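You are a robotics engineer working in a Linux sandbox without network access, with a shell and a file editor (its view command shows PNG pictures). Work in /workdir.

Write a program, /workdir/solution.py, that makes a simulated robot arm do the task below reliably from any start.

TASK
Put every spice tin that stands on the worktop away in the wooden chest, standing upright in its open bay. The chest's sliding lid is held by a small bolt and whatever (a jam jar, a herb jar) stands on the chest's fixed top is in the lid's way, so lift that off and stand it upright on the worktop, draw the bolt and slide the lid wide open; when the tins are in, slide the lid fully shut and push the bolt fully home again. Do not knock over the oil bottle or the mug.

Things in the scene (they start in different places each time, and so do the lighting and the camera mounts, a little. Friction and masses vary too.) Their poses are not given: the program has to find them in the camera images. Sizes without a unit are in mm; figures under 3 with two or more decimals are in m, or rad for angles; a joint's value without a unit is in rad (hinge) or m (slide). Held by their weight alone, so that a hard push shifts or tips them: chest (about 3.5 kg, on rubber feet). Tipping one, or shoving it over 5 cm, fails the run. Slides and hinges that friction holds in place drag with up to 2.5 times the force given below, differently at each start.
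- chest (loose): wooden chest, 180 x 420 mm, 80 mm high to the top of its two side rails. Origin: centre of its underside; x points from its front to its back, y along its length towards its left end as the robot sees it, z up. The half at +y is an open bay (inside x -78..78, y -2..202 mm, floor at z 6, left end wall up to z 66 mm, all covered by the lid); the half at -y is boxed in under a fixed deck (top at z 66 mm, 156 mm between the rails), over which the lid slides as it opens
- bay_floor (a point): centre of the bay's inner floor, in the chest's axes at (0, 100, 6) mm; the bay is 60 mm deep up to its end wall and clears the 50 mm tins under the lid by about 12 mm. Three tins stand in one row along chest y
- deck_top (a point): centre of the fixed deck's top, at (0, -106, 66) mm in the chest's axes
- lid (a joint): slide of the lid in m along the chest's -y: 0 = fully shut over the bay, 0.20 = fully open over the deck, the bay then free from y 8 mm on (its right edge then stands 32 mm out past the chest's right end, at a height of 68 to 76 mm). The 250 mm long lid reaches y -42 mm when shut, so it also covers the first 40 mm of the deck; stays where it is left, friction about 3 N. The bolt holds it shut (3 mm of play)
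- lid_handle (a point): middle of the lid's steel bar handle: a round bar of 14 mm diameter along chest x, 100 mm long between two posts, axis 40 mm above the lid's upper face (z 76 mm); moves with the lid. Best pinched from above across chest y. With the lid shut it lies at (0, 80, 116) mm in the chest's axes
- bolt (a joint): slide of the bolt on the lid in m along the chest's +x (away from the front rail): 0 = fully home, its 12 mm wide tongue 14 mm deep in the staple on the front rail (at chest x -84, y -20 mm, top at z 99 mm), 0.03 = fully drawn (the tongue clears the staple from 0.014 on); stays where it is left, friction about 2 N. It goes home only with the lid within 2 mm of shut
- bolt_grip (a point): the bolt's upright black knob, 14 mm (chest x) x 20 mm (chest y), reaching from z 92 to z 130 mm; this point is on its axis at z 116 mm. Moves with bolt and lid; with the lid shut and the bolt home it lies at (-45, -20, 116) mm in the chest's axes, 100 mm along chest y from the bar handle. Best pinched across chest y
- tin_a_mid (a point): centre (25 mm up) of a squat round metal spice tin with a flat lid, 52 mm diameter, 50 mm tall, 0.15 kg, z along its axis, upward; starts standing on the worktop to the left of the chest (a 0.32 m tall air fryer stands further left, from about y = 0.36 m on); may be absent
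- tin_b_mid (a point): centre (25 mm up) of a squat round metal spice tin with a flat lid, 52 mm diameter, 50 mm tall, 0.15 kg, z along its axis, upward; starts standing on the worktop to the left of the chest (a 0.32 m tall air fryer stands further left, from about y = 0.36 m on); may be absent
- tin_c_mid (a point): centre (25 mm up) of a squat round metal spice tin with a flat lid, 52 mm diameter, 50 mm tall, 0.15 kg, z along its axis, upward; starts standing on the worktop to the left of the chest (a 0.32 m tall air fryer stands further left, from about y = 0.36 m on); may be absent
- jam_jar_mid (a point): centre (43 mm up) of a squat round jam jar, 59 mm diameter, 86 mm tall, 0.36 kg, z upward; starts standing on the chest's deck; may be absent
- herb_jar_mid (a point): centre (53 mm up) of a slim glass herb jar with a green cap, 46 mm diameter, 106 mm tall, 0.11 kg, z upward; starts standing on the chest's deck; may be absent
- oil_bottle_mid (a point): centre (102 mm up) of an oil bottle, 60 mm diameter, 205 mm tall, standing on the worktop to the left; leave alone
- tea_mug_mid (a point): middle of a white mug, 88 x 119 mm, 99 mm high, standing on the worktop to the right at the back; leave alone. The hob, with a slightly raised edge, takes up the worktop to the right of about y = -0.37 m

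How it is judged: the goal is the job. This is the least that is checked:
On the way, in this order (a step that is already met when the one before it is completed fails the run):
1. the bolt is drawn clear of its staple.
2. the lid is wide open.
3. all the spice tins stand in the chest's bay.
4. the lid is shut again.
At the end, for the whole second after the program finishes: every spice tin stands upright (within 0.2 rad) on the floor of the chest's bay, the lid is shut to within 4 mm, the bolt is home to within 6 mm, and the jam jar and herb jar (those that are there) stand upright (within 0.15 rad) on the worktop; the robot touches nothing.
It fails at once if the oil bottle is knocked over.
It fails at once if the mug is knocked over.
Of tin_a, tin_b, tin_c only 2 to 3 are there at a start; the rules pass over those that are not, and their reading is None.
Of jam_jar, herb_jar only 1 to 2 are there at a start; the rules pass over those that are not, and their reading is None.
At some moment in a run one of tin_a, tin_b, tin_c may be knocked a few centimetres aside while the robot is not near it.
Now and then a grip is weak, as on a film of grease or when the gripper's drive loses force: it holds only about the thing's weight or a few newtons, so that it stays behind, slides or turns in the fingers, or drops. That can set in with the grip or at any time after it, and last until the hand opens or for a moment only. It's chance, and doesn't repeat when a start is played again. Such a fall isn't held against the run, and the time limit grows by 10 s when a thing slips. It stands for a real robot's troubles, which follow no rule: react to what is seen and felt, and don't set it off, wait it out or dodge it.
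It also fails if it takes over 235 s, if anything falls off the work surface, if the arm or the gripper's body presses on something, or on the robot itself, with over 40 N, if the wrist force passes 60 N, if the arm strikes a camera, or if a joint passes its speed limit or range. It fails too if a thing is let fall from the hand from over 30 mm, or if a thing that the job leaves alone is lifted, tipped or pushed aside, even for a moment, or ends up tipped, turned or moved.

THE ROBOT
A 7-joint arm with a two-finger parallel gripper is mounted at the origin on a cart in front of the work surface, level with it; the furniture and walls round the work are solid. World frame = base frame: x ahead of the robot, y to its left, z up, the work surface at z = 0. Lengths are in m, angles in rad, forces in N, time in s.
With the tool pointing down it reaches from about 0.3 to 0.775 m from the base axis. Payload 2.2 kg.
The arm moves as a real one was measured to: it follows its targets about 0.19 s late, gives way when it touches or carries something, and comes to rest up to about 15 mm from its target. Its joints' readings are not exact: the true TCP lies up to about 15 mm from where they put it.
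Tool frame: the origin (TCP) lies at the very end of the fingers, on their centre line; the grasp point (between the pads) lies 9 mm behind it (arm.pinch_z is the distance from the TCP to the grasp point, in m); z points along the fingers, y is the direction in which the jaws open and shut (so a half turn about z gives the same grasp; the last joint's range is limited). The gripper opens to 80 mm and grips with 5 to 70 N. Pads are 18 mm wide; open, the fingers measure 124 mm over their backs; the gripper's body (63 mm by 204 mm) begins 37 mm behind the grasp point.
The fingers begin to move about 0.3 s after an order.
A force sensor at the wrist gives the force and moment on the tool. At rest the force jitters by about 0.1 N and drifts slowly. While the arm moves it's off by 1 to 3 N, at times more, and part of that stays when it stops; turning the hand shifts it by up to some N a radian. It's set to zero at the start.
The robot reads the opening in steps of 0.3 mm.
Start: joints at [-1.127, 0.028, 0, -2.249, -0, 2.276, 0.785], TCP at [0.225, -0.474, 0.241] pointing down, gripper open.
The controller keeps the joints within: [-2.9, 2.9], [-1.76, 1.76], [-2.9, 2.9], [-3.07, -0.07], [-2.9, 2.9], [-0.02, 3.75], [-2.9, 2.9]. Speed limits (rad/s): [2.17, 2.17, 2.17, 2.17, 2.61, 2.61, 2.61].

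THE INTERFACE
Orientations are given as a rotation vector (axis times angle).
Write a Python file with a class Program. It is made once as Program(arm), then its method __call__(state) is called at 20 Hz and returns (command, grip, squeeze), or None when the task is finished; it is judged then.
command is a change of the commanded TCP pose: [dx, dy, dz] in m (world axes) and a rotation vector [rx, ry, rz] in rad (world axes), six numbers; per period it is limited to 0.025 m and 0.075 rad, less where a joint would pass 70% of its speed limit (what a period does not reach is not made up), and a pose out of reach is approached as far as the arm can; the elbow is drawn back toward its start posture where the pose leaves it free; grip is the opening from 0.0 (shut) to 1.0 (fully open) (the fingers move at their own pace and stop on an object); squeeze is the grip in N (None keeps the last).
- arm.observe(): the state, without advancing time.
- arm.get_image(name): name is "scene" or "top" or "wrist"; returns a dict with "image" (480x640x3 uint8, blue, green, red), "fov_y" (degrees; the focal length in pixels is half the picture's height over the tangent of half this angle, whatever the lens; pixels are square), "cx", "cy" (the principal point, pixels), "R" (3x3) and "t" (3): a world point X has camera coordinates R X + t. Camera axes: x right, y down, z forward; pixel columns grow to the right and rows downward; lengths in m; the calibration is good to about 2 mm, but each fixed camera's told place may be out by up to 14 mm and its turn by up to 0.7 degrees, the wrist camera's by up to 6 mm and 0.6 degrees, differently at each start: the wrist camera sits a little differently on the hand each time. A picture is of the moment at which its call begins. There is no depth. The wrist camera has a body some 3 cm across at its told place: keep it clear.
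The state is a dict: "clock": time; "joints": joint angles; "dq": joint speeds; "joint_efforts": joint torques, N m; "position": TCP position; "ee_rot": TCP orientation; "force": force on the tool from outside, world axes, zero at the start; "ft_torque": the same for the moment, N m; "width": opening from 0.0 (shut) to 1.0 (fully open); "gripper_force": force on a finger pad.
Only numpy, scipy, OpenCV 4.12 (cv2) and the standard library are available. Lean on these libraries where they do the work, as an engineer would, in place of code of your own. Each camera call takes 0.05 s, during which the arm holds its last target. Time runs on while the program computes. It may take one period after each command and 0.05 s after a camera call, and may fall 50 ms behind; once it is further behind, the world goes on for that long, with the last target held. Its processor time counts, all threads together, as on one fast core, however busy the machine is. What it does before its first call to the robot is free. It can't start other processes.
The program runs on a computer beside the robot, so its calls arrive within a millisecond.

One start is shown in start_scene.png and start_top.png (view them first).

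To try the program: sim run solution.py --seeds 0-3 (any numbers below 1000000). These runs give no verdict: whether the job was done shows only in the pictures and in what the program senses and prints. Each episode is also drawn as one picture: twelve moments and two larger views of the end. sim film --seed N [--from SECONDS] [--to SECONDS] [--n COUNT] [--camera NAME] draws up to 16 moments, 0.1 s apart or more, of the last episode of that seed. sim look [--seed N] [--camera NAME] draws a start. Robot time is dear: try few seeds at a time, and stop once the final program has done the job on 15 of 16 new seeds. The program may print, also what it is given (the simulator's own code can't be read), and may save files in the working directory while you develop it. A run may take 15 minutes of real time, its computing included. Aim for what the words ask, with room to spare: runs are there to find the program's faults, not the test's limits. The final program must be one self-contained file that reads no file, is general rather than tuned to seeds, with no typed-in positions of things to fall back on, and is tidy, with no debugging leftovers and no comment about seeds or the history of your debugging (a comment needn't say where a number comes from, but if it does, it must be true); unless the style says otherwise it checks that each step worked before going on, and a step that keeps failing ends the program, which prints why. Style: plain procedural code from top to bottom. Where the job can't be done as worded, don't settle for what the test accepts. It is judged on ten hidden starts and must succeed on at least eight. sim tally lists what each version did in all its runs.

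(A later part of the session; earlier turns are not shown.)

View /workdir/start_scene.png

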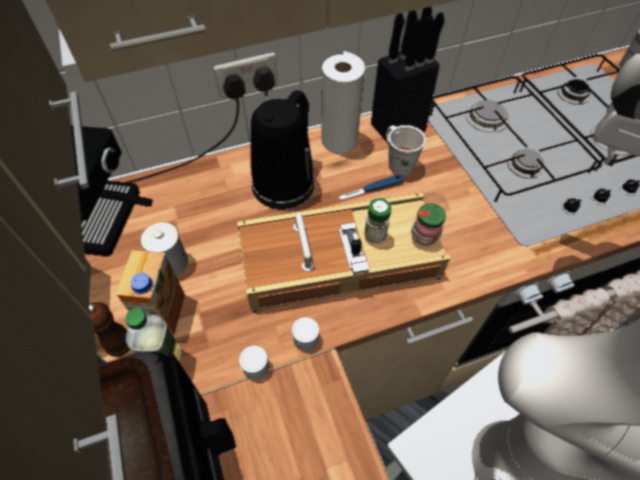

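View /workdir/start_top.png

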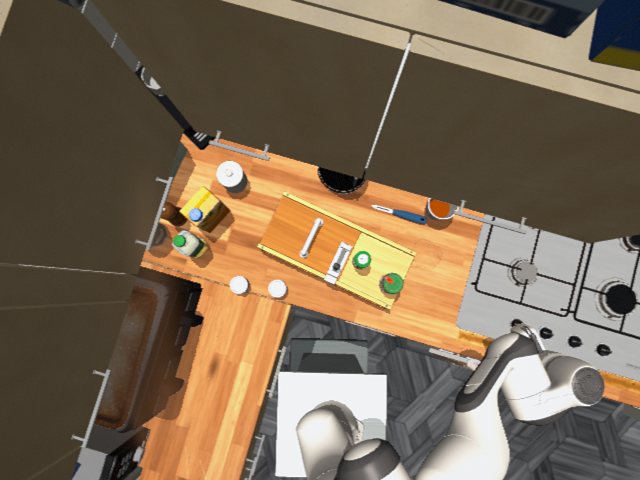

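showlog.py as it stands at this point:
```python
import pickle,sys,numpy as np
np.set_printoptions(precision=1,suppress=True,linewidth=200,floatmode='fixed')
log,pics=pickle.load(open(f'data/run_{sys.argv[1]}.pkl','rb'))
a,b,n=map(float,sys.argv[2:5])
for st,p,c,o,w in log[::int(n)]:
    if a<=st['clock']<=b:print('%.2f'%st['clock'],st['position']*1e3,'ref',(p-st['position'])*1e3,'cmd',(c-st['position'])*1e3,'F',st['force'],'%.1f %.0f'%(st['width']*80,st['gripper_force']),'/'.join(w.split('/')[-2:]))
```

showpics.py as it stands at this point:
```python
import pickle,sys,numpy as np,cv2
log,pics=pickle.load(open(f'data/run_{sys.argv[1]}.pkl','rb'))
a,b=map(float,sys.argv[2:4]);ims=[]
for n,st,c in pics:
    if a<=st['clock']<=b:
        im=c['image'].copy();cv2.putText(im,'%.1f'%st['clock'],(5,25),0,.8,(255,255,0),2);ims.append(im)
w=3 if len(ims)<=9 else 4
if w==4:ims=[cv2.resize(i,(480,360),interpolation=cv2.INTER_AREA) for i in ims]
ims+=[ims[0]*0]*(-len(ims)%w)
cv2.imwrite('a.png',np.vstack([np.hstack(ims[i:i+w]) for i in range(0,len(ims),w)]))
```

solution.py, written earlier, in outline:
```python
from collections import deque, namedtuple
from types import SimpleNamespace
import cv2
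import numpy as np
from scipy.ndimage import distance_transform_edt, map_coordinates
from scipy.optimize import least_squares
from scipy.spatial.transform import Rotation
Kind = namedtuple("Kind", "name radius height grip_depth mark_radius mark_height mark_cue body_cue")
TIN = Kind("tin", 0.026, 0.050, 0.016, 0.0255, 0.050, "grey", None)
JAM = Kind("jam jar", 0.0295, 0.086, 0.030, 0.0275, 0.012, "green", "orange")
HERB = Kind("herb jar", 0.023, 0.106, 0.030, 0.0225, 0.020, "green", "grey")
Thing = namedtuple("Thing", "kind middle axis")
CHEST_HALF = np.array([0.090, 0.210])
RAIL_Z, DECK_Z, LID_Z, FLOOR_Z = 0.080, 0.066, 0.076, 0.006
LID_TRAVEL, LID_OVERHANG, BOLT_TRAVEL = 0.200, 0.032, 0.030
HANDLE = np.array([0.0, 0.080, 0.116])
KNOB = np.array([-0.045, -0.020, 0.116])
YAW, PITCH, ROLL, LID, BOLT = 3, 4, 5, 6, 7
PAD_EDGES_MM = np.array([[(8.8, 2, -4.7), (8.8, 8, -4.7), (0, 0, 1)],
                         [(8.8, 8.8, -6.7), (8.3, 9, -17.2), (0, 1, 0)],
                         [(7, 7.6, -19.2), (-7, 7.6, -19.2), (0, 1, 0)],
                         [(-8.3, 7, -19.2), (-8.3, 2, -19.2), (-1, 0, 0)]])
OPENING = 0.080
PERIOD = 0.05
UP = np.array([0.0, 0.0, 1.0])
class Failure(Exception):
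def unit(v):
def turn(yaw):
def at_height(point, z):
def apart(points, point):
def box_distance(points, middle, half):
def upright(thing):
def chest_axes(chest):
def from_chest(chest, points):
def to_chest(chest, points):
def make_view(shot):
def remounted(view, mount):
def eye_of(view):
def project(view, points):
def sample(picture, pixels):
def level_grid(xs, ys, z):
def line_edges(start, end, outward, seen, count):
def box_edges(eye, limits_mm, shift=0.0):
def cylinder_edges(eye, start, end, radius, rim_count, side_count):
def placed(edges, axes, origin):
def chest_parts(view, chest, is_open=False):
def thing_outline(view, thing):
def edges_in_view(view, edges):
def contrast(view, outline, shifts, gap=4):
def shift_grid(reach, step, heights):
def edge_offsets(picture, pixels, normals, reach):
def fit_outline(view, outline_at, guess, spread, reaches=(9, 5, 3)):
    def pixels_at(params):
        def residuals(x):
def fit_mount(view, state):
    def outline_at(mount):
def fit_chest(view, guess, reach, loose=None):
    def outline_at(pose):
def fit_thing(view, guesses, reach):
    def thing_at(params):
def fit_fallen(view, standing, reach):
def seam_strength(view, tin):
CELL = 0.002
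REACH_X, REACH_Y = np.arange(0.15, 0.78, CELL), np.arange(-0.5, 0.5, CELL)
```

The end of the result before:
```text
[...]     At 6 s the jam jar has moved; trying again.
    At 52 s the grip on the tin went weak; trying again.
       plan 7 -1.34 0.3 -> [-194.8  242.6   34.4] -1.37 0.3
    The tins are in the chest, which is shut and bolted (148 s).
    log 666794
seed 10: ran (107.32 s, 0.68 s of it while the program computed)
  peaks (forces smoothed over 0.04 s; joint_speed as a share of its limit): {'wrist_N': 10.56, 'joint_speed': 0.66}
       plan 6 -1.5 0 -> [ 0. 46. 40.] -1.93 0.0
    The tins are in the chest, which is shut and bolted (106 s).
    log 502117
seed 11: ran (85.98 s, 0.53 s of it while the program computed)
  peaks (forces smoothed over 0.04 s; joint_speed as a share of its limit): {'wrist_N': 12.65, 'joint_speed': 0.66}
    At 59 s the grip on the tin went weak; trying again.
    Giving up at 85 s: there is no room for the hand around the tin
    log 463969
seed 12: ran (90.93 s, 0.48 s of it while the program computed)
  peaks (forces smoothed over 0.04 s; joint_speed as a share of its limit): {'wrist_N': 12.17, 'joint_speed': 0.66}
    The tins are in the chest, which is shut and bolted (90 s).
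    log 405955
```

```bash
cd /workdir; sed -n '/^seed 6: /,+20p;/^seed 9: /,+14p' o.txt; grep -B4 Giving o.txt; python3 showlog.py 228731 8 12 3; python3 showpics.py 228731 0 45; mv a.png b.png; cat > t9.py <<'E'
from solution import *
import pickle
np.set_printoptions(precision=3,suppress=True,linewidth=200)
out=[]
for k in(510554,463969,666794):
    log,pics=pickle.load(open(f'data/run_{k}.pkl','rb'));m,_=fit_mount(make_view(pics[0][2]),pics[0][1]);v=make_view(pics[1][2]);c0=find_chest(v)
    ch=fit_chest(remounted(make_view(pics[2][2]),m),c0,.036)[0];ch[4:6]=0
    rig=SimpleNamespace(chest=ch,chest_from_top=c0,arm=SimpleNamespace(pinch_z=.0088));v=aligned(rig,v);map_worktop(rig,v,tins_in(rig,v))
    last=[p for p in pics if p[0]=='top'][-1][2]
    im=sample(last['image'],project(v,level_grid(REACH_X,REACH_Y,0)));im[abs(rig.from_tall)<.0025]=(255,0,0)
    out.append(np.hstack([cv2.resize(im[::-1,::-1][20:260,:320],(640,480)),pics[-1 if k!=666794 else 4][2]['image']]))
cv2.imwrite('a.png',np.vstack(out))
E
python3 t9.py
```

View /workdir/a.png

View /workdir/b.png

```text
seed 6: ran (152.59 s, 0.74 s of it while the program computed)
  peaks (forces smoothed over 0.04 s; joint_speed as a share of its limit): {'wrist_N': 11.38, 'joint_speed': 0.66}
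  printed:
      chest 2.8 [ 505.2  -30.1   82.5 -331.5  -13.5  -14.6   -0.    -0. ] 0.66
       jam jar 4.1 [-1.  -1.2 -0.1] [ -35.4 -174.2  108.9] [0. 0. 1.] [0.92]
       plan 42 -1.9 0 -> [  18.9 -310.7   56. ] -1.9 0.0
       grip 7.7 [0.5 1.9 0.7] 0.9 [-0.2  0.  -0.3] 56.1 39
    At 11 s the hand bumped into something; trying again.
       down 14.5 [ 1.3 -0.7  9.2] 55.1
       jam jar 21.9 [-0.8  0.3 -0.3] [ -33.2 -173.9  108.7] [0. 0. 1.] [0.92]
       plan 42 -1.9 0 -> [  18.9 -310.7   56. ] -1.9 0.0
       grip 25.3 [0.4 1.9 0.8] 0.92 [-0.6  0.3 -1. ] 56.3 39
    At 26 s the hand bumped into something; trying again.
       down 27.7 [1.2 1.2 4.6] 54.6
       jam jar 35.1 [-1.2 -0.7 -0.3] [ -32.1 -172.4  108.7] [0. 0. 1.] [0.94]
       plan 42 -1.9 0 -> [  18.9 -310.7   56. ] -1.9 0.0
       grip 38.4 [0.5 1.9 0.8] 0.92 [-0.6  0.2 -1. ] 56.1 39
       down 43.1 [-0.3  0.6 -0.4] 56.1
       jam jar 46.0 [-0.3 -1.2 -0.8] [  19.1 -311.9   42.2] [0. 0. 1.] [0.94]
       herb jar 48.7 [ 0.7 -0.   2.3] [-29.5 -75.7 121.3] [0. 0. 1.] [0.98]
       plan 31 -1.9 0 -> [-106.6 -345.4   76. ] -1.9 0.0
seed 9: ran (149.42 s, 1.47 s of it while the program computed)
  peaks (forces smoothed over 0.04 s; joint_speed as a share of its limit): {'wrist_N': 11.38, 'joint_speed': 0.66}
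  printed:
      chest 2.9 [ 500.8  -19.6   81.1 -392.6  -10.9  -19.3    0.     0. ] 0.66
       jam jar 4.2 [ 5.7  2.1 -8.5] [ -14.2 -162.1  100.5] [0. 0. 1.] [0.63, 0.27]
       plan 34 -1.96 0 -> [  19.9 -316.9   56. ] -1.96 0.0
    At 6 s the jam jar has moved; trying again.
       jam jar 12.0 [ 4.1  4.1 -8.9] [ -13.8 -161.9  100.1] [0. 0. 1.] [0.65, 0.29]
       plan 33 -1.96 0 -> [  19.9 -316.9   56. ] -1.96 0.0
       grip 15.8 [1.7 5.8 1.3] 0.4 [-0.5 -0.  -0.2] 57.3 40
       down 21.1 [ 0.8 -0.2 -7.7] 57.3
       jam jar 24.1 [-2.6 -9.1 -4.9] [  21.  -326.3   38.1] [0. 0. 1.] [0.81]
      chest 26.6 [ 505.3  -17.2   85.3 -390.6   -5.7   -8.7   -0.    -4.8] 0.72
       bolt 34.8 [30.6 -0.6  0.3] [-7.5 -5.9  4.9]
      chest 33.8 [ 503.1  -18.4   84.2 -392.6  -24.3  -10.5    0.    30.5] 0.68
      chest 90.8 [ 522.   -14.7   86.  -384.1  -18.3   -5.8  200.8   29.1] 0.93
       tin 91.0 [ 3.9  0.7 -0.2] [  2.2 168.8  29.9] [0. 0. 1.] [1.0]
      tins 93.2 [array([-233.4,  283.9]), array([  5.8, 167. ])]
       tin 96.0 [-2.9  7.3 -2.7] [-238.8  289.6   22.3] [0. 0. 1.] [0.84]
    Giving up at 96 s: there is no room for the hand around the tin
--
      chest 79.5 [ 507.2  -32.    85.8 -196.2  -10.2   -6.3  201.4   30.7] 0.9
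       tin 79.6 [ 1.4 -3.2  0.8] [  0.3 164.2  31.3] [0. 0. 1.] [1.0]
      tins 81.8 [array([  2.9, 163.7]), array([ -6.3, 322.9])]
       tin 84.6 [ 2.6  3.7 -0.3] [ -4.5 327.1  24.7] [0. 0. 1.] [1.0]
    Giving up at 85 s: there is no room for the hand around the tin
8.04 [ 415.4 -181.3  124.7] ref [ 0.1  0.0 17.0] cmd [ 1.9 -0.9 17.2] F [ 0.2 -0.3 -0.2] 56.1 39 move_jar/transfer
8.19 [ 415.8 -181.5  125.6] ref [-0.3  0.2 28.0] cmd [ 1.3 -0.6 32.4] F [-0.0 -0.3 -3.8] 55.8 39 move_jar/transfer
8.34 [ 417.3 -182.4  133.4] ref [-1.7  1.1 25.0] cmd [-1.3  0.9 33.6] F [-0.1 -0.4 -3.9] 55.8 39 move_jar/transfer
8.49 [ 417.9 -183.0  147.0] ref [-2.3  1.2 11.4] cmd [-3.0  1.9 21.9] F [ 0.6 -0.3 -3.1] 55.8 39 travel/move
8.64 [ 417.5 -183.1  156.8] ref [-1.7 -4.6  1.7] cmd [-2.9 -3.4 10.3] F [ 0.2 -0.2 -2.6] 55.8 39 travel/move
8.79 [ 416.6 -184.6  159.0] ref [ -0.1 -18.2  -0.5] cmd [ -1.3 -17.7   7.0] F [ 0.5  0.3 -3.7] 55.8 39 travel/move
8.94 [ 413.7 -191.3  159.2] ref [  3.9 -35.4  -0.7] cmd [  4.4 -37.0   6.6] F [ 0.1  0.3 -4.0] 55.8 39 travel/move
9.09 [ 412.3 -208.0  161.1] ref [  6.5 -47.6  -2.6] cmd [  9.5 -51.2   3.2] F [ 0.4  0.7 -3.5] 55.8 39 travel/move
9.24 [ 413.7 -235.7  163.1] ref [  6.3 -49.0  -4.6] cmd [ 10.8 -52.7  -1.2] F [ 0.3 -1.0 -3.5] 55.8 39 travel/move
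9.39 [ 416.0 -267.2  162.6] ref [  5.1 -41.3  -4.1] cmd [ 10.6 -44.4  -2.1] F [ 0.9 -1.0 -3.9] 55.8 39 travel/move
9.54 [ 418.3 -295.1  159.6] ref [  3.5 -28.6  -1.1] cmd [  9.5 -31.1   1.2] F [ 0.1 -0.9 -3.3] 55.8 39 travel/move
9.69 [ 420.8 -315.3  156.7] ref [  1.2 -14.2   1.8] cmd [  7.0 -16.4   5.7] F [ 0.1 -1.3 -3.7] 55.8 39 travel/move
9.84 [ 423.1 -326.5  155.5] ref [-1.1 -3.5  3.0] cmd [ 3.6 -5.5  8.4] F [ 0.4 -0.9 -3.5] 55.8 39 travel/move
9.99 [ 424.2 -330.1  156.0] ref [-2.2  0.1  2.5] cmd [ 1.4 -1.3  8.8] F [ 0.2 -0.3 -3.7] 55.8 39 travel/move
10.14 [ 424.4 -330.3  156.2] ref [-2.4  0.3  2.2] cmd [ 0.3 -0.9  9.2] F [ 0.2  0.0 -3.7] 55.8 39 travel/move
10.29 [ 424.2 -330.4  156.2] ref [-2.2  0.4  2.2] cmd [-0.4 -0.6 10.1] F [ 0.4 -0.0 -3.5] 55.8 39 travel/move
10.44 [ 423.8 -331.0  156.2] ref [-1.8  1.0  2.2] cmd [-0.6  0.5 10.9] F [ 0.2 -0.3 -3.5] 55.8 39 travel/move
10.59 [ 423.5 -331.3  156.2] ref [-1.5  1.3  2.3] cmd [-0.8  1.4 11.8] F [-0.0 -0.3 -3.3] 55.8 39 travel/move
10.74 [ 423.6 -331.2  156.5] ref [-0.0 -0.1  1.0] cmd [-0.0 -0.2  1.0] F [ 0.2 -0.2 -4.6] 55.1 40 move_jar/back_off
10.89 [ 423.4 -330.9  155.5] ref [ 0.2 -0.4  9.9] cmd [ 0.4 -0.7 10.4] F [ 0.1 -0.2 -3.2] 55.1 40 move_jar/back_off
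11.04 [ 423.0 -331.2  154.8] ref [ 0.6 -0.2 16.4] cmd [ 1.1 -0.6 20.2] F [-0.0 -0.4 -3.1] 55.1 40 move_jar/back_off
11.19 [ 423.9 -331.9  157.1] ref [-0.3  1.0 14.2] cmd [-0.1  1.0 24.1] F [ 0.4 -0.7 -3.9] 55.1 40 travel/move
11.34 [ 424.8 -332.0  163.3] ref [-1.6  7.0  8.1] cmd [-2.1  7.3 19.7] F [ 0.4 -0.4 -3.1] 55.1 40 travel/move
11.49 [ 425.5 -330.2  169.6] ref [-3.0 20.5  1.8] cmd [-4.5 21.6 12.4] F [ 0.2 -0.7 -2.7] 55.1 40 travel/move
11.64 [ 426.8 -323.4  171.8] ref [-5.7 37.8 -0.4] cmd [-9.1 41.1  9.2] F [ 0.7 -1.6 -2.8] 55.1 40 travel/move
11.79 [ 424.9 -304.8  169.3] ref [-5.3 48.4  2.0] cmd [-9.5 52.9 13.1] F [ 0.5 -1.8 -3.1] 55.1 40 travel/move
11.94 [ 422.8 -275.0  168.2] ref [-4.8 47.9  3.1] cmd [-9.7 51.7 15.8] F [-0.2 -1.5 -3.5] 55.1 40 travel/move
```

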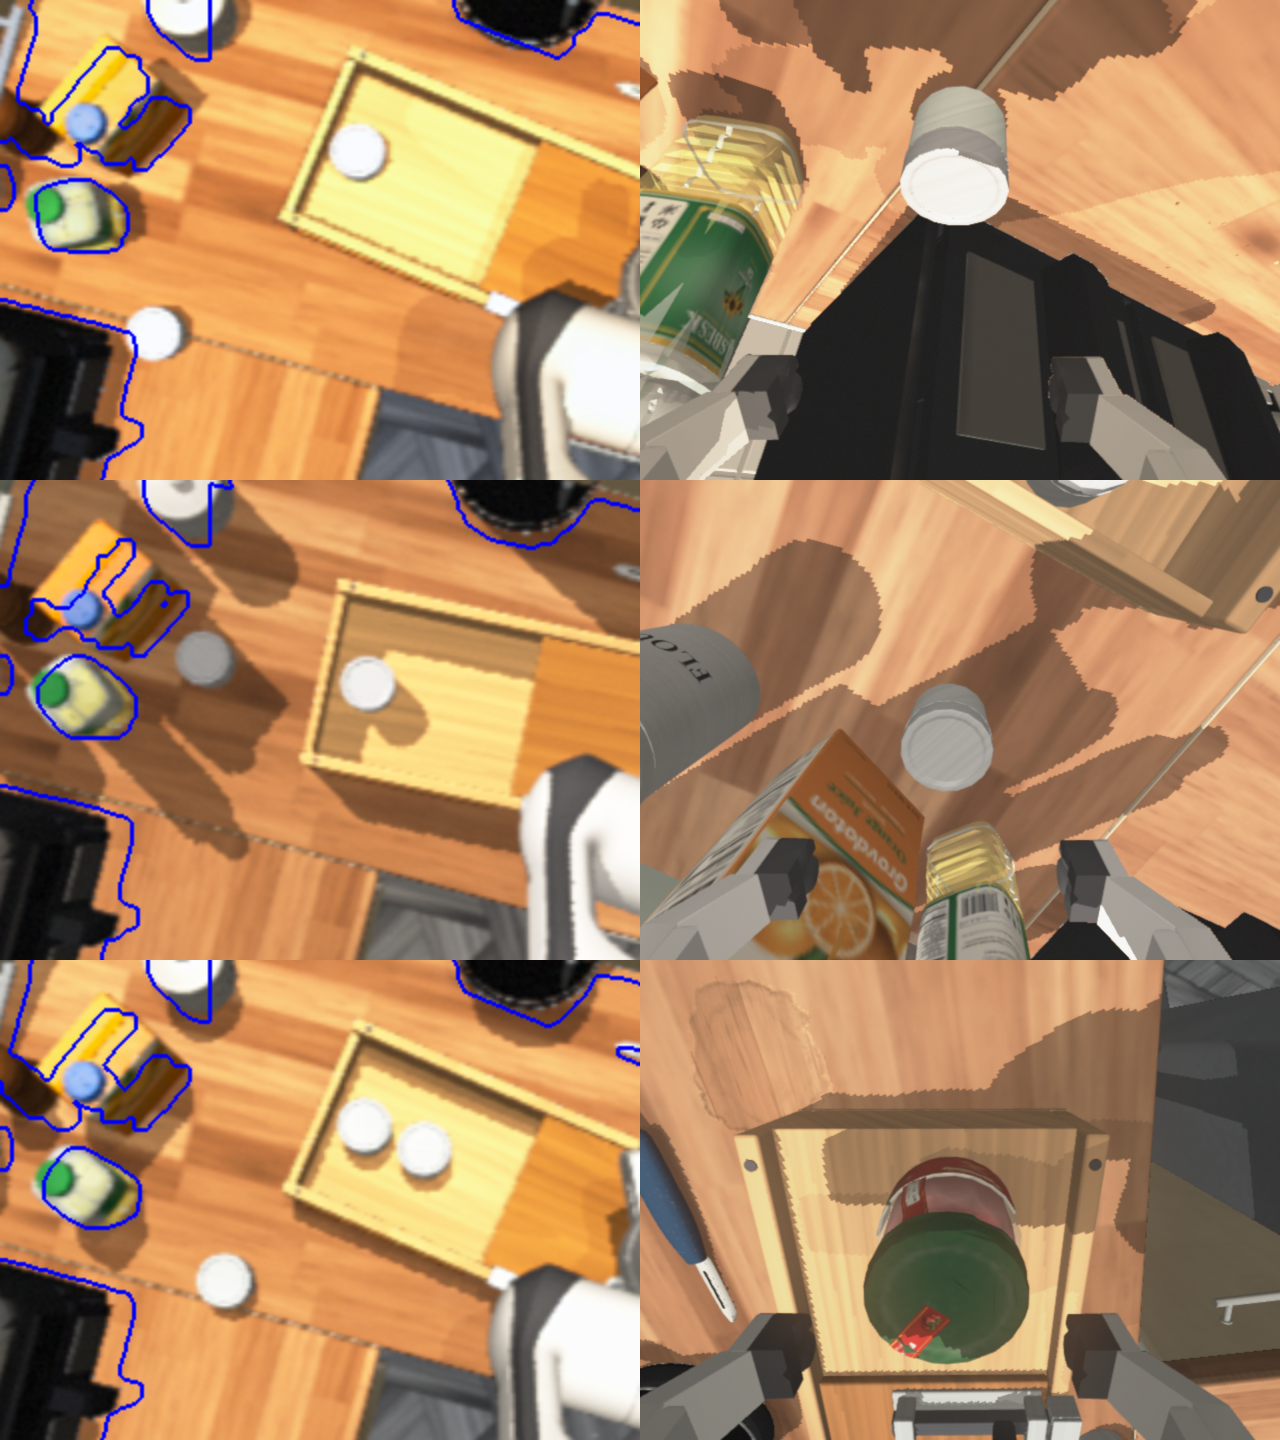

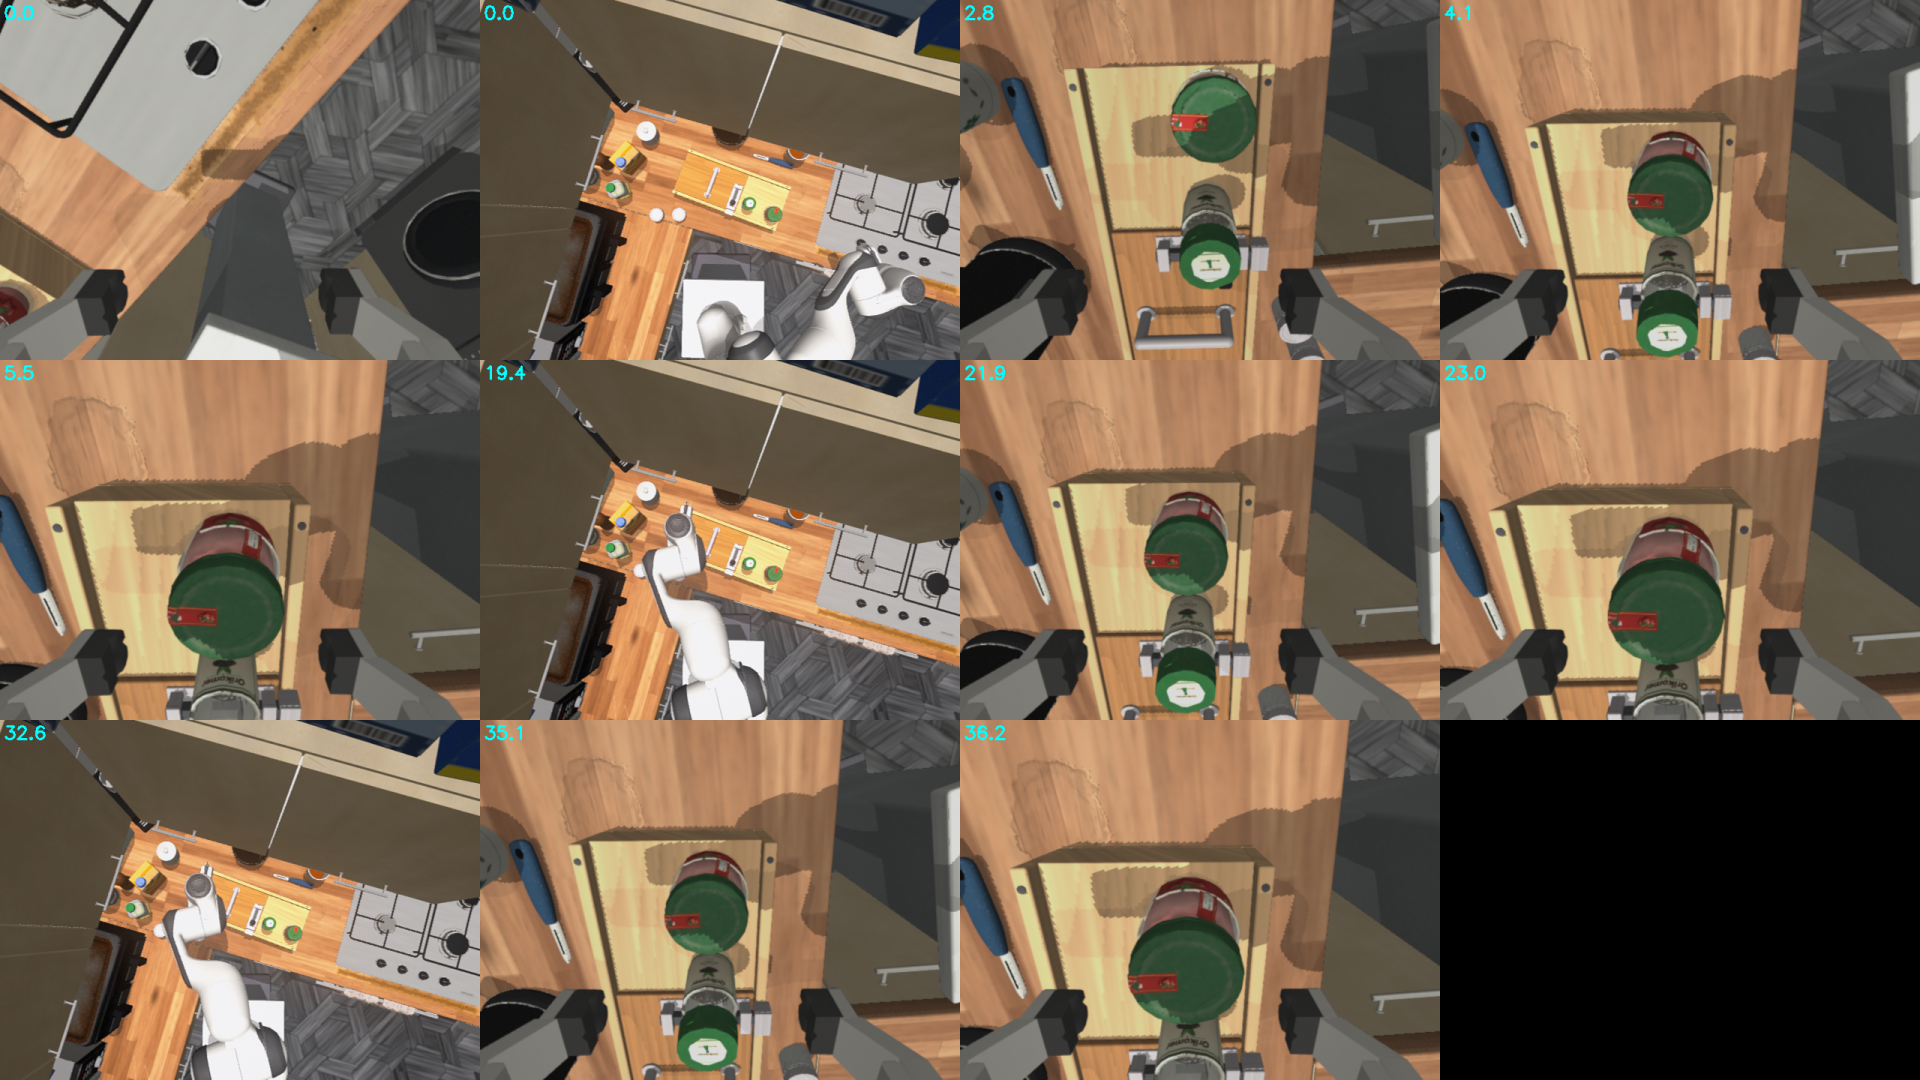

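```bash
cd /workdir; python3 showlog.py 228731 10.55 10.8 1;python3 showlog.py 228731 25.3 26.3 1; for k in 510554 463969 666794 228731; do cp data/run_$k.pkl data/k2_$k.pkl; done; cat > t10.py <<'E'
from solution import *
import pickle
np.set_printoptions(precision=2,suppress=True,linewidth=220)
def mkrig(k):
    log,pics=pickle.load(open(f'data/k2_{k}.pkl','rb'));m,_=fit_mount(make_view(pics[0][2]),pics[0][1]);v=make_view(pics[1][2]);c0=find_chest(v)
    ch=fit_chest(remounted(make_view(pics[2][2]),m),c0,.036)[0];ch[4:6]=0
    rig=SimpleNamespace(chest=ch,chest_from_top=c0,arm=SimpleNamespace(pinch_z=.0088),mount=m);v=aligned(rig,v);rig.tins=tins_in(rig,v);map_worktop(rig,v,rig.tins)
    rig.chest=ch+[.007,.001,.003,0,0,0,.2,.03];return rig,pics
if __name__=='__main__':
  for k,loc in((510554,(-.2388,.2896)),(463969,(-.0045,.327)),(664438,(-.1125,.33))):
    rig,pics=mkrig(k);t=standing_at(rig,TIN,from_chest(rig.chest,(*loc,0)));print(k,t.middle,from_tall(rig,t.middle[None]))
    ys=np.r_[np.arange(-2.4,-.5,.15),np.arange(.8,2.7,.2)];print('     ',' '.join('%5.2f'%y for y in ys))
    for tilt in(0,.3,.55,.8,-.55,-.8,-1):
        ps=[Pose(t.middle+.018*UP,y,tilt) for y in ys];ps=[shifted(p,attitude(p).apply(.0088*UP)) for p in ps]
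        r=room_around(rig,hand_points(ps,.066),[]).min(1);print('%5.2f'%tilt,' '.join('%4d%s'%(a*1e3,' ' if wrist_place(p) is not None else 'x') for a,p in zip(r,ps)))
  rig,pics=mkrig(666794);im=pics[4][2]['image'];print(im[235:410:12,310],im[330,215:240:4])
E
python3 t10.py
```

```text
10.59 [ 423.5 -331.3  156.2] ref [-1.5  1.3  2.3] cmd [-0.8  1.4 11.8] F [-0.0 -0.3 -3.3] 55.8 39 travel/move
10.64 [ 423.5 -331.3  156.2] ref [-1.5  1.3  2.3] cmd [-0.9  1.6 12.1] F [-0.1 -0.4 -3.5] 55.8 39 travel/move
10.69 [ 423.6 -331.4  156.4] ref [0.0 0.0 0.2] cmd [0.0 0.0 0.2] F [  6.9  -5.7 -26.3] 54.6 66 move_jar/back_off
10.74 [ 423.6 -331.2  156.5] ref [-0.0 -0.1  1.0] cmd [-0.0 -0.2  1.0] F [ 0.2 -0.2 -4.6] 55.1 40 move_jar/back_off
10.79 [ 423.6 -331.1  156.5] ref [-0.0 -0.2  3.1] cmd [-0.0 -0.4  3.0] F [ 0.3 -0.5 -2.9] 55.1 40 move_jar/back_off
25.34 [ 417.0 -181.5  123.9] ref [ 0.6 -0.2  1.8] cmd [ 2.8 -1.3  1.0] F [ 0.3 -0.6 -0.2] 56.3 39 move_jar/transfer
25.39 [ 417.0 -181.5  123.9] ref [ 0.6 -0.3  3.4] cmd [ 2.9 -1.4  2.7] F [ 0.4 -0.4 -0.1] 56.3 39 move_jar/transfer
25.44 [ 417.0 -181.5  123.9] ref [ 0.6 -0.2  5.9] cmd [ 3.0 -1.4  5.3] F [ 0.3 -0.6 -0.3] 56.3 39 move_jar/transfer
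25.49 [ 417.0 -181.5  123.9] ref [ 0.6 -0.3  9.3] cmd [ 3.1 -1.4  8.9] F [ 0.3 -0.6 -0.2] 56.3 39 move_jar/transfer
25.54 [ 417.0 -181.6  123.9] ref [ 0.6 -0.2 13.4] cmd [ 3.1 -1.5 13.3] F [ 0.2 -0.6 -0.3] 56.3 39 move_jar/transfer
25.59 [ 417.1 -181.6  124.0] ref [ 0.5 -0.2 17.8] cmd [ 3.1 -1.5 18.4] F [-0.3 -0.5 -1.1] 56.3 39 move_jar/transfer
25.64 [ 417.2 -181.6  124.0] ref [ 0.4 -0.2 22.1] cmd [ 3.0 -1.4 23.8] F [ 0.2 -0.3 -3.4] 56.3 39 move_jar/transfer
25.69 [ 417.4 -181.7  124.3] ref [ 0.2 -0.1 25.9] cmd [ 2.7 -1.4 29.1] F [ 0.2 -0.4 -3.8] 56.3 39 move_jar/transfer
25.74 [ 418.1 -181.9  125.1] ref [-0.5  0.1 28.5] cmd [ 1.7 -1.1 33.3] F [-0.1 -0.0 -4.2] 56.3 39 move_jar/transfer
25.79 [ 419.0 -182.2  126.9] ref [-1.4  0.4 29.2] cmd [ 0.3 -0.6 35.5] F [ 0.5 -0.2 -3.9] 56.3 39 move_jar/transfer
25.84 [ 419.7 -182.4  129.8] ref [-2.1  0.6 27.9] cmd [-1.0 -0.2 35.5] F [ 0.8 -0.3 -4.0] 56.3 39 move_jar/transfer
25.89 [ 420.3 -182.5  133.5] ref [-2.7  0.7 24.8] cmd [-2.2  0.1 33.5] F [ 0.3 -0.3 -3.8] 56.3 39 move_jar/transfer
25.94 [ 420.8 -182.6  138.0] ref [-3.2  0.8 20.4] cmd [-3.2  0.3 30.1] F [ 0.4 -0.5 -3.6] 56.3 39 move_jar/transfer
25.99 [ 421.1 -182.7  142.8] ref [-3.5  0.8 15.7] cmd [-4.1  0.4 26.0] F [ 0.5 -0.7 -2.9] 56.3 39 travel/move
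26.04 [ 421.2 -182.7  147.4] ref [-3.6  0.4 11.1] cmd [-4.7  0.1 21.5] F [ 0.5 -0.2 -2.7] 56.3 39 travel/move
26.09 [ 421.1 -182.6  151.4] ref [-3.4 -0.7  7.1] cmd [-4.9 -0.9 17.1] F [ 0.2 -0.8 -3.0] 56.3 39 travel/move
26.14 [ 420.9 -182.5  154.6] ref [-3.2 -2.7  3.9] cmd [-5.1 -2.9 13.1] F [ 0.4 -0.6 -3.0] 56.3 39 travel/move
26.19 [ 420.8 -182.6  157.0] ref [-3.0 -5.6  1.5] cmd [-5.2 -5.7  9.9] F [ 0.5 -0.4 -2.9] 56.3 39 travel/move
26.24 [ 420.6 -182.7  158.5] ref [-2.7 -9.4  0.0] cmd [-5.2 -9.6  7.8] F [ 0.6 -0.3 -2.8] 56.3 39 travel/move
26.29 [ 420.3 -183.1  159.1] ref [ -2.2 -14.0  -0.6] cmd [ -4.9 -14.5   6.9] F [ 0.6 -0.1 -2.8] 56.3 39 travel/move
510554 [0.41 0.34 0.03] [0.02]
      -2.40 -2.25 -2.10 -1.95 -1.80 -1.65 -1.50 -1.35 -1.20 -1.05 -0.90 -0.75 -0.60  0.80  1.00  1.20  1.40  1.60  1.80  2.00  2.20  2.40  2.60
 0.00  -60x  -57x  -46x  -34x  -22x  -20x  -15x  -21x  -22   -17   -19   -24   -18   -64   -49   -33   -19   -29   -47   -57   -50   -59   -44 
 0.30  -58x  -46x  -35   -23   -14   -11     2    -9   -10   -10    -9   -15   -23   -62   -69   -60   -45   -51   -58   -78   -70   -74   -56 
 0.55  -48x  -37x  -25x  -14x  -10    -3    12     0   -11    -6   -12   -15   -23   -59   -68   -79   -63   -68   -83   -89   -82   -83   -66 
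 0.80  -39x  -27x  -16x  -10    -6     7    12    10    -3   -11   -10   -14   -21   -60   -66   -81   -77   -82  -111  -112  -107   -99   -84 
-0.55  -63x  -65x  -68x  -79x  -68x  -58x  -72x  -79x  -81x  -86x  -87x  -82x  -70x  -44x  -28   -14    -9   -16   -25   -20   -14   -24   -30 
-0.80  -63x  -64x  -69x  -80x  -82x  -68x  -88x -105x -114x -111x -109x  -97x  -95x  -35x  -19x  -10    -3    -3    -2    -6    -8   -15   -21 
-1.00  -60x  -65x  -71x  -82x  -90x  -76x  -93x -111x -112x -114x -110x -109x  -90x  -28x  -14x  -10     4    11    18     0   -11   -15   -25 
463969 [0.56 0.29 0.03] [0.05]
      -2.40 -2.25 -2.10 -1.95 -1.80 -1.65 -1.50 -1.35 -1.20 -1.05 -0.90 -0.75 -0.60  0.80  1.00  1.20  1.40  1.60  1.80  2.00  2.20  2.40  2.60
 0.00  -21x  -15x   -3x   -3x   -2x   -7x   -7x   -6   -11   -16   -19   -15   -15   -21   -11   -14   -13   -18   -12   -15   -18   -18   -18 
 0.30  -16x   -3x    5x    2     2     0    -3    -8    -8   -11   -15   -20   -16   -23   -30   -18   -18   -26   -32   -30   -34   -25   -18 
 0.55   -5x    2x   -1    -1    -1    -3    -2    -3    -5    -7   -11   -14   -18   -22   -35   -29   -21   -35   -34   -29   -32   -24   -19 
 0.80   -4x    6x   -1     1     0    -1    -2    -1    -2    -5    -9   -12   -14   -22   -34   -34   -29   -30   -30   -33   -32   -34   -38 
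-0.55  -20x  -27x  -36x  -30x  -21x  -29x  -34x  -29x  -27x  -28x  -34x  -30x  -21x   -6    -8    -6   -11   -12    -8    -5   -10   -13   -17 
-0.80  -20x  -27x  -33x  -35x  -29x  -29x  -33x  -29x  -33x  -30x  -36x  -33x  -41x   10x   10    10    10     7     2    -3    -5   -13   -14 
-1.00  -21x  -27x  -37x  -35x  -31x  -27x  -31x  -29x  -35x  -36x  -41x  -57x  -55x   -3x   -2    -2    -2    -3    -3    -3    -7   -18   -16 
664438 [0.47 0.34 0.03] [0.05]
      -2.40 -2.25 -2.10 -1.95 -1.80 -1.65 -1.50 -1.35 -1.20 -1.05 -0.90 -0.75 -0.60  0.80  1.00  1.20  1.40  1.60  1.80  2.00  2.20  2.40  2.60
 0.00  -25x  -25x  -25x  -30x  -26x  -14x   -7x  -15x  -25   -31   -37   -26   -36   -29   -29   -30   -25   -13   -16   -26   -36   -26   -33 
 0.30  -27x  -29x  -26x  -29   -15    -3    -1    -3   -13   -21   -32   -34   -36   -33   -34   -35   -40   -30   -35   -31   -36   -48   -46 
 0.55  -31x  -23x  -29x  -17    -3    -1    -3    -1    -4   -11   -22   -31   -32   -32   -33   -34   -41   -46   -47   -64   -71   -71   -68 
 0.80  -30x  -27x  -21x   -5     9    -5     7    -3    -2    -5   -12   -21   -31   -37   -33   -36   -42   -58   -63   -97  -113  -112   -98 
-0.55  -32x  -32x  -31x  -33x  -37x  -48x  -44x  -47x  -60x  -67x  -71x  -71x  -70x  -30   -27   -17   -13   -11    -2    -6   -18   -31   -26 
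-0.80  -32x  -34x  -37x  -37x  -37x  -50x  -54x  -60x  -87x -105x -113x -110x -107x  -24x  -25x   -4    11    10    -3    -6    -9   -22   -36 
-1.00  -34x  -35x  -36x  -34x  -38x  -51x  -61x  -67x  -97x -112x -112x -110x -110x  -28x  -15x    1    -2    -3    -2    -4    -9   -16   -28 
[[ 83  91 120]
 [ 73  81 114]
 [ 38  56  49]
 [ 51  76  57]
 [ 52  75  57]
 [ 52  75  56]
 [ 54  76  56]
 [ 51  75  54]
 [ 52  76  56]
 [ 54  77  59]
 [ 51  75  59]
 [ 55  79  65]
 [ 57  80  70]
 [100 135 114]
 [ 93 136 143]] [[143 203 239]
 [144 205 239]
 [110 157 197]
 [ 60  87  88]
 [ 59  86  86]
 [ 59  85  83]
 [ 58  85  82]]
```

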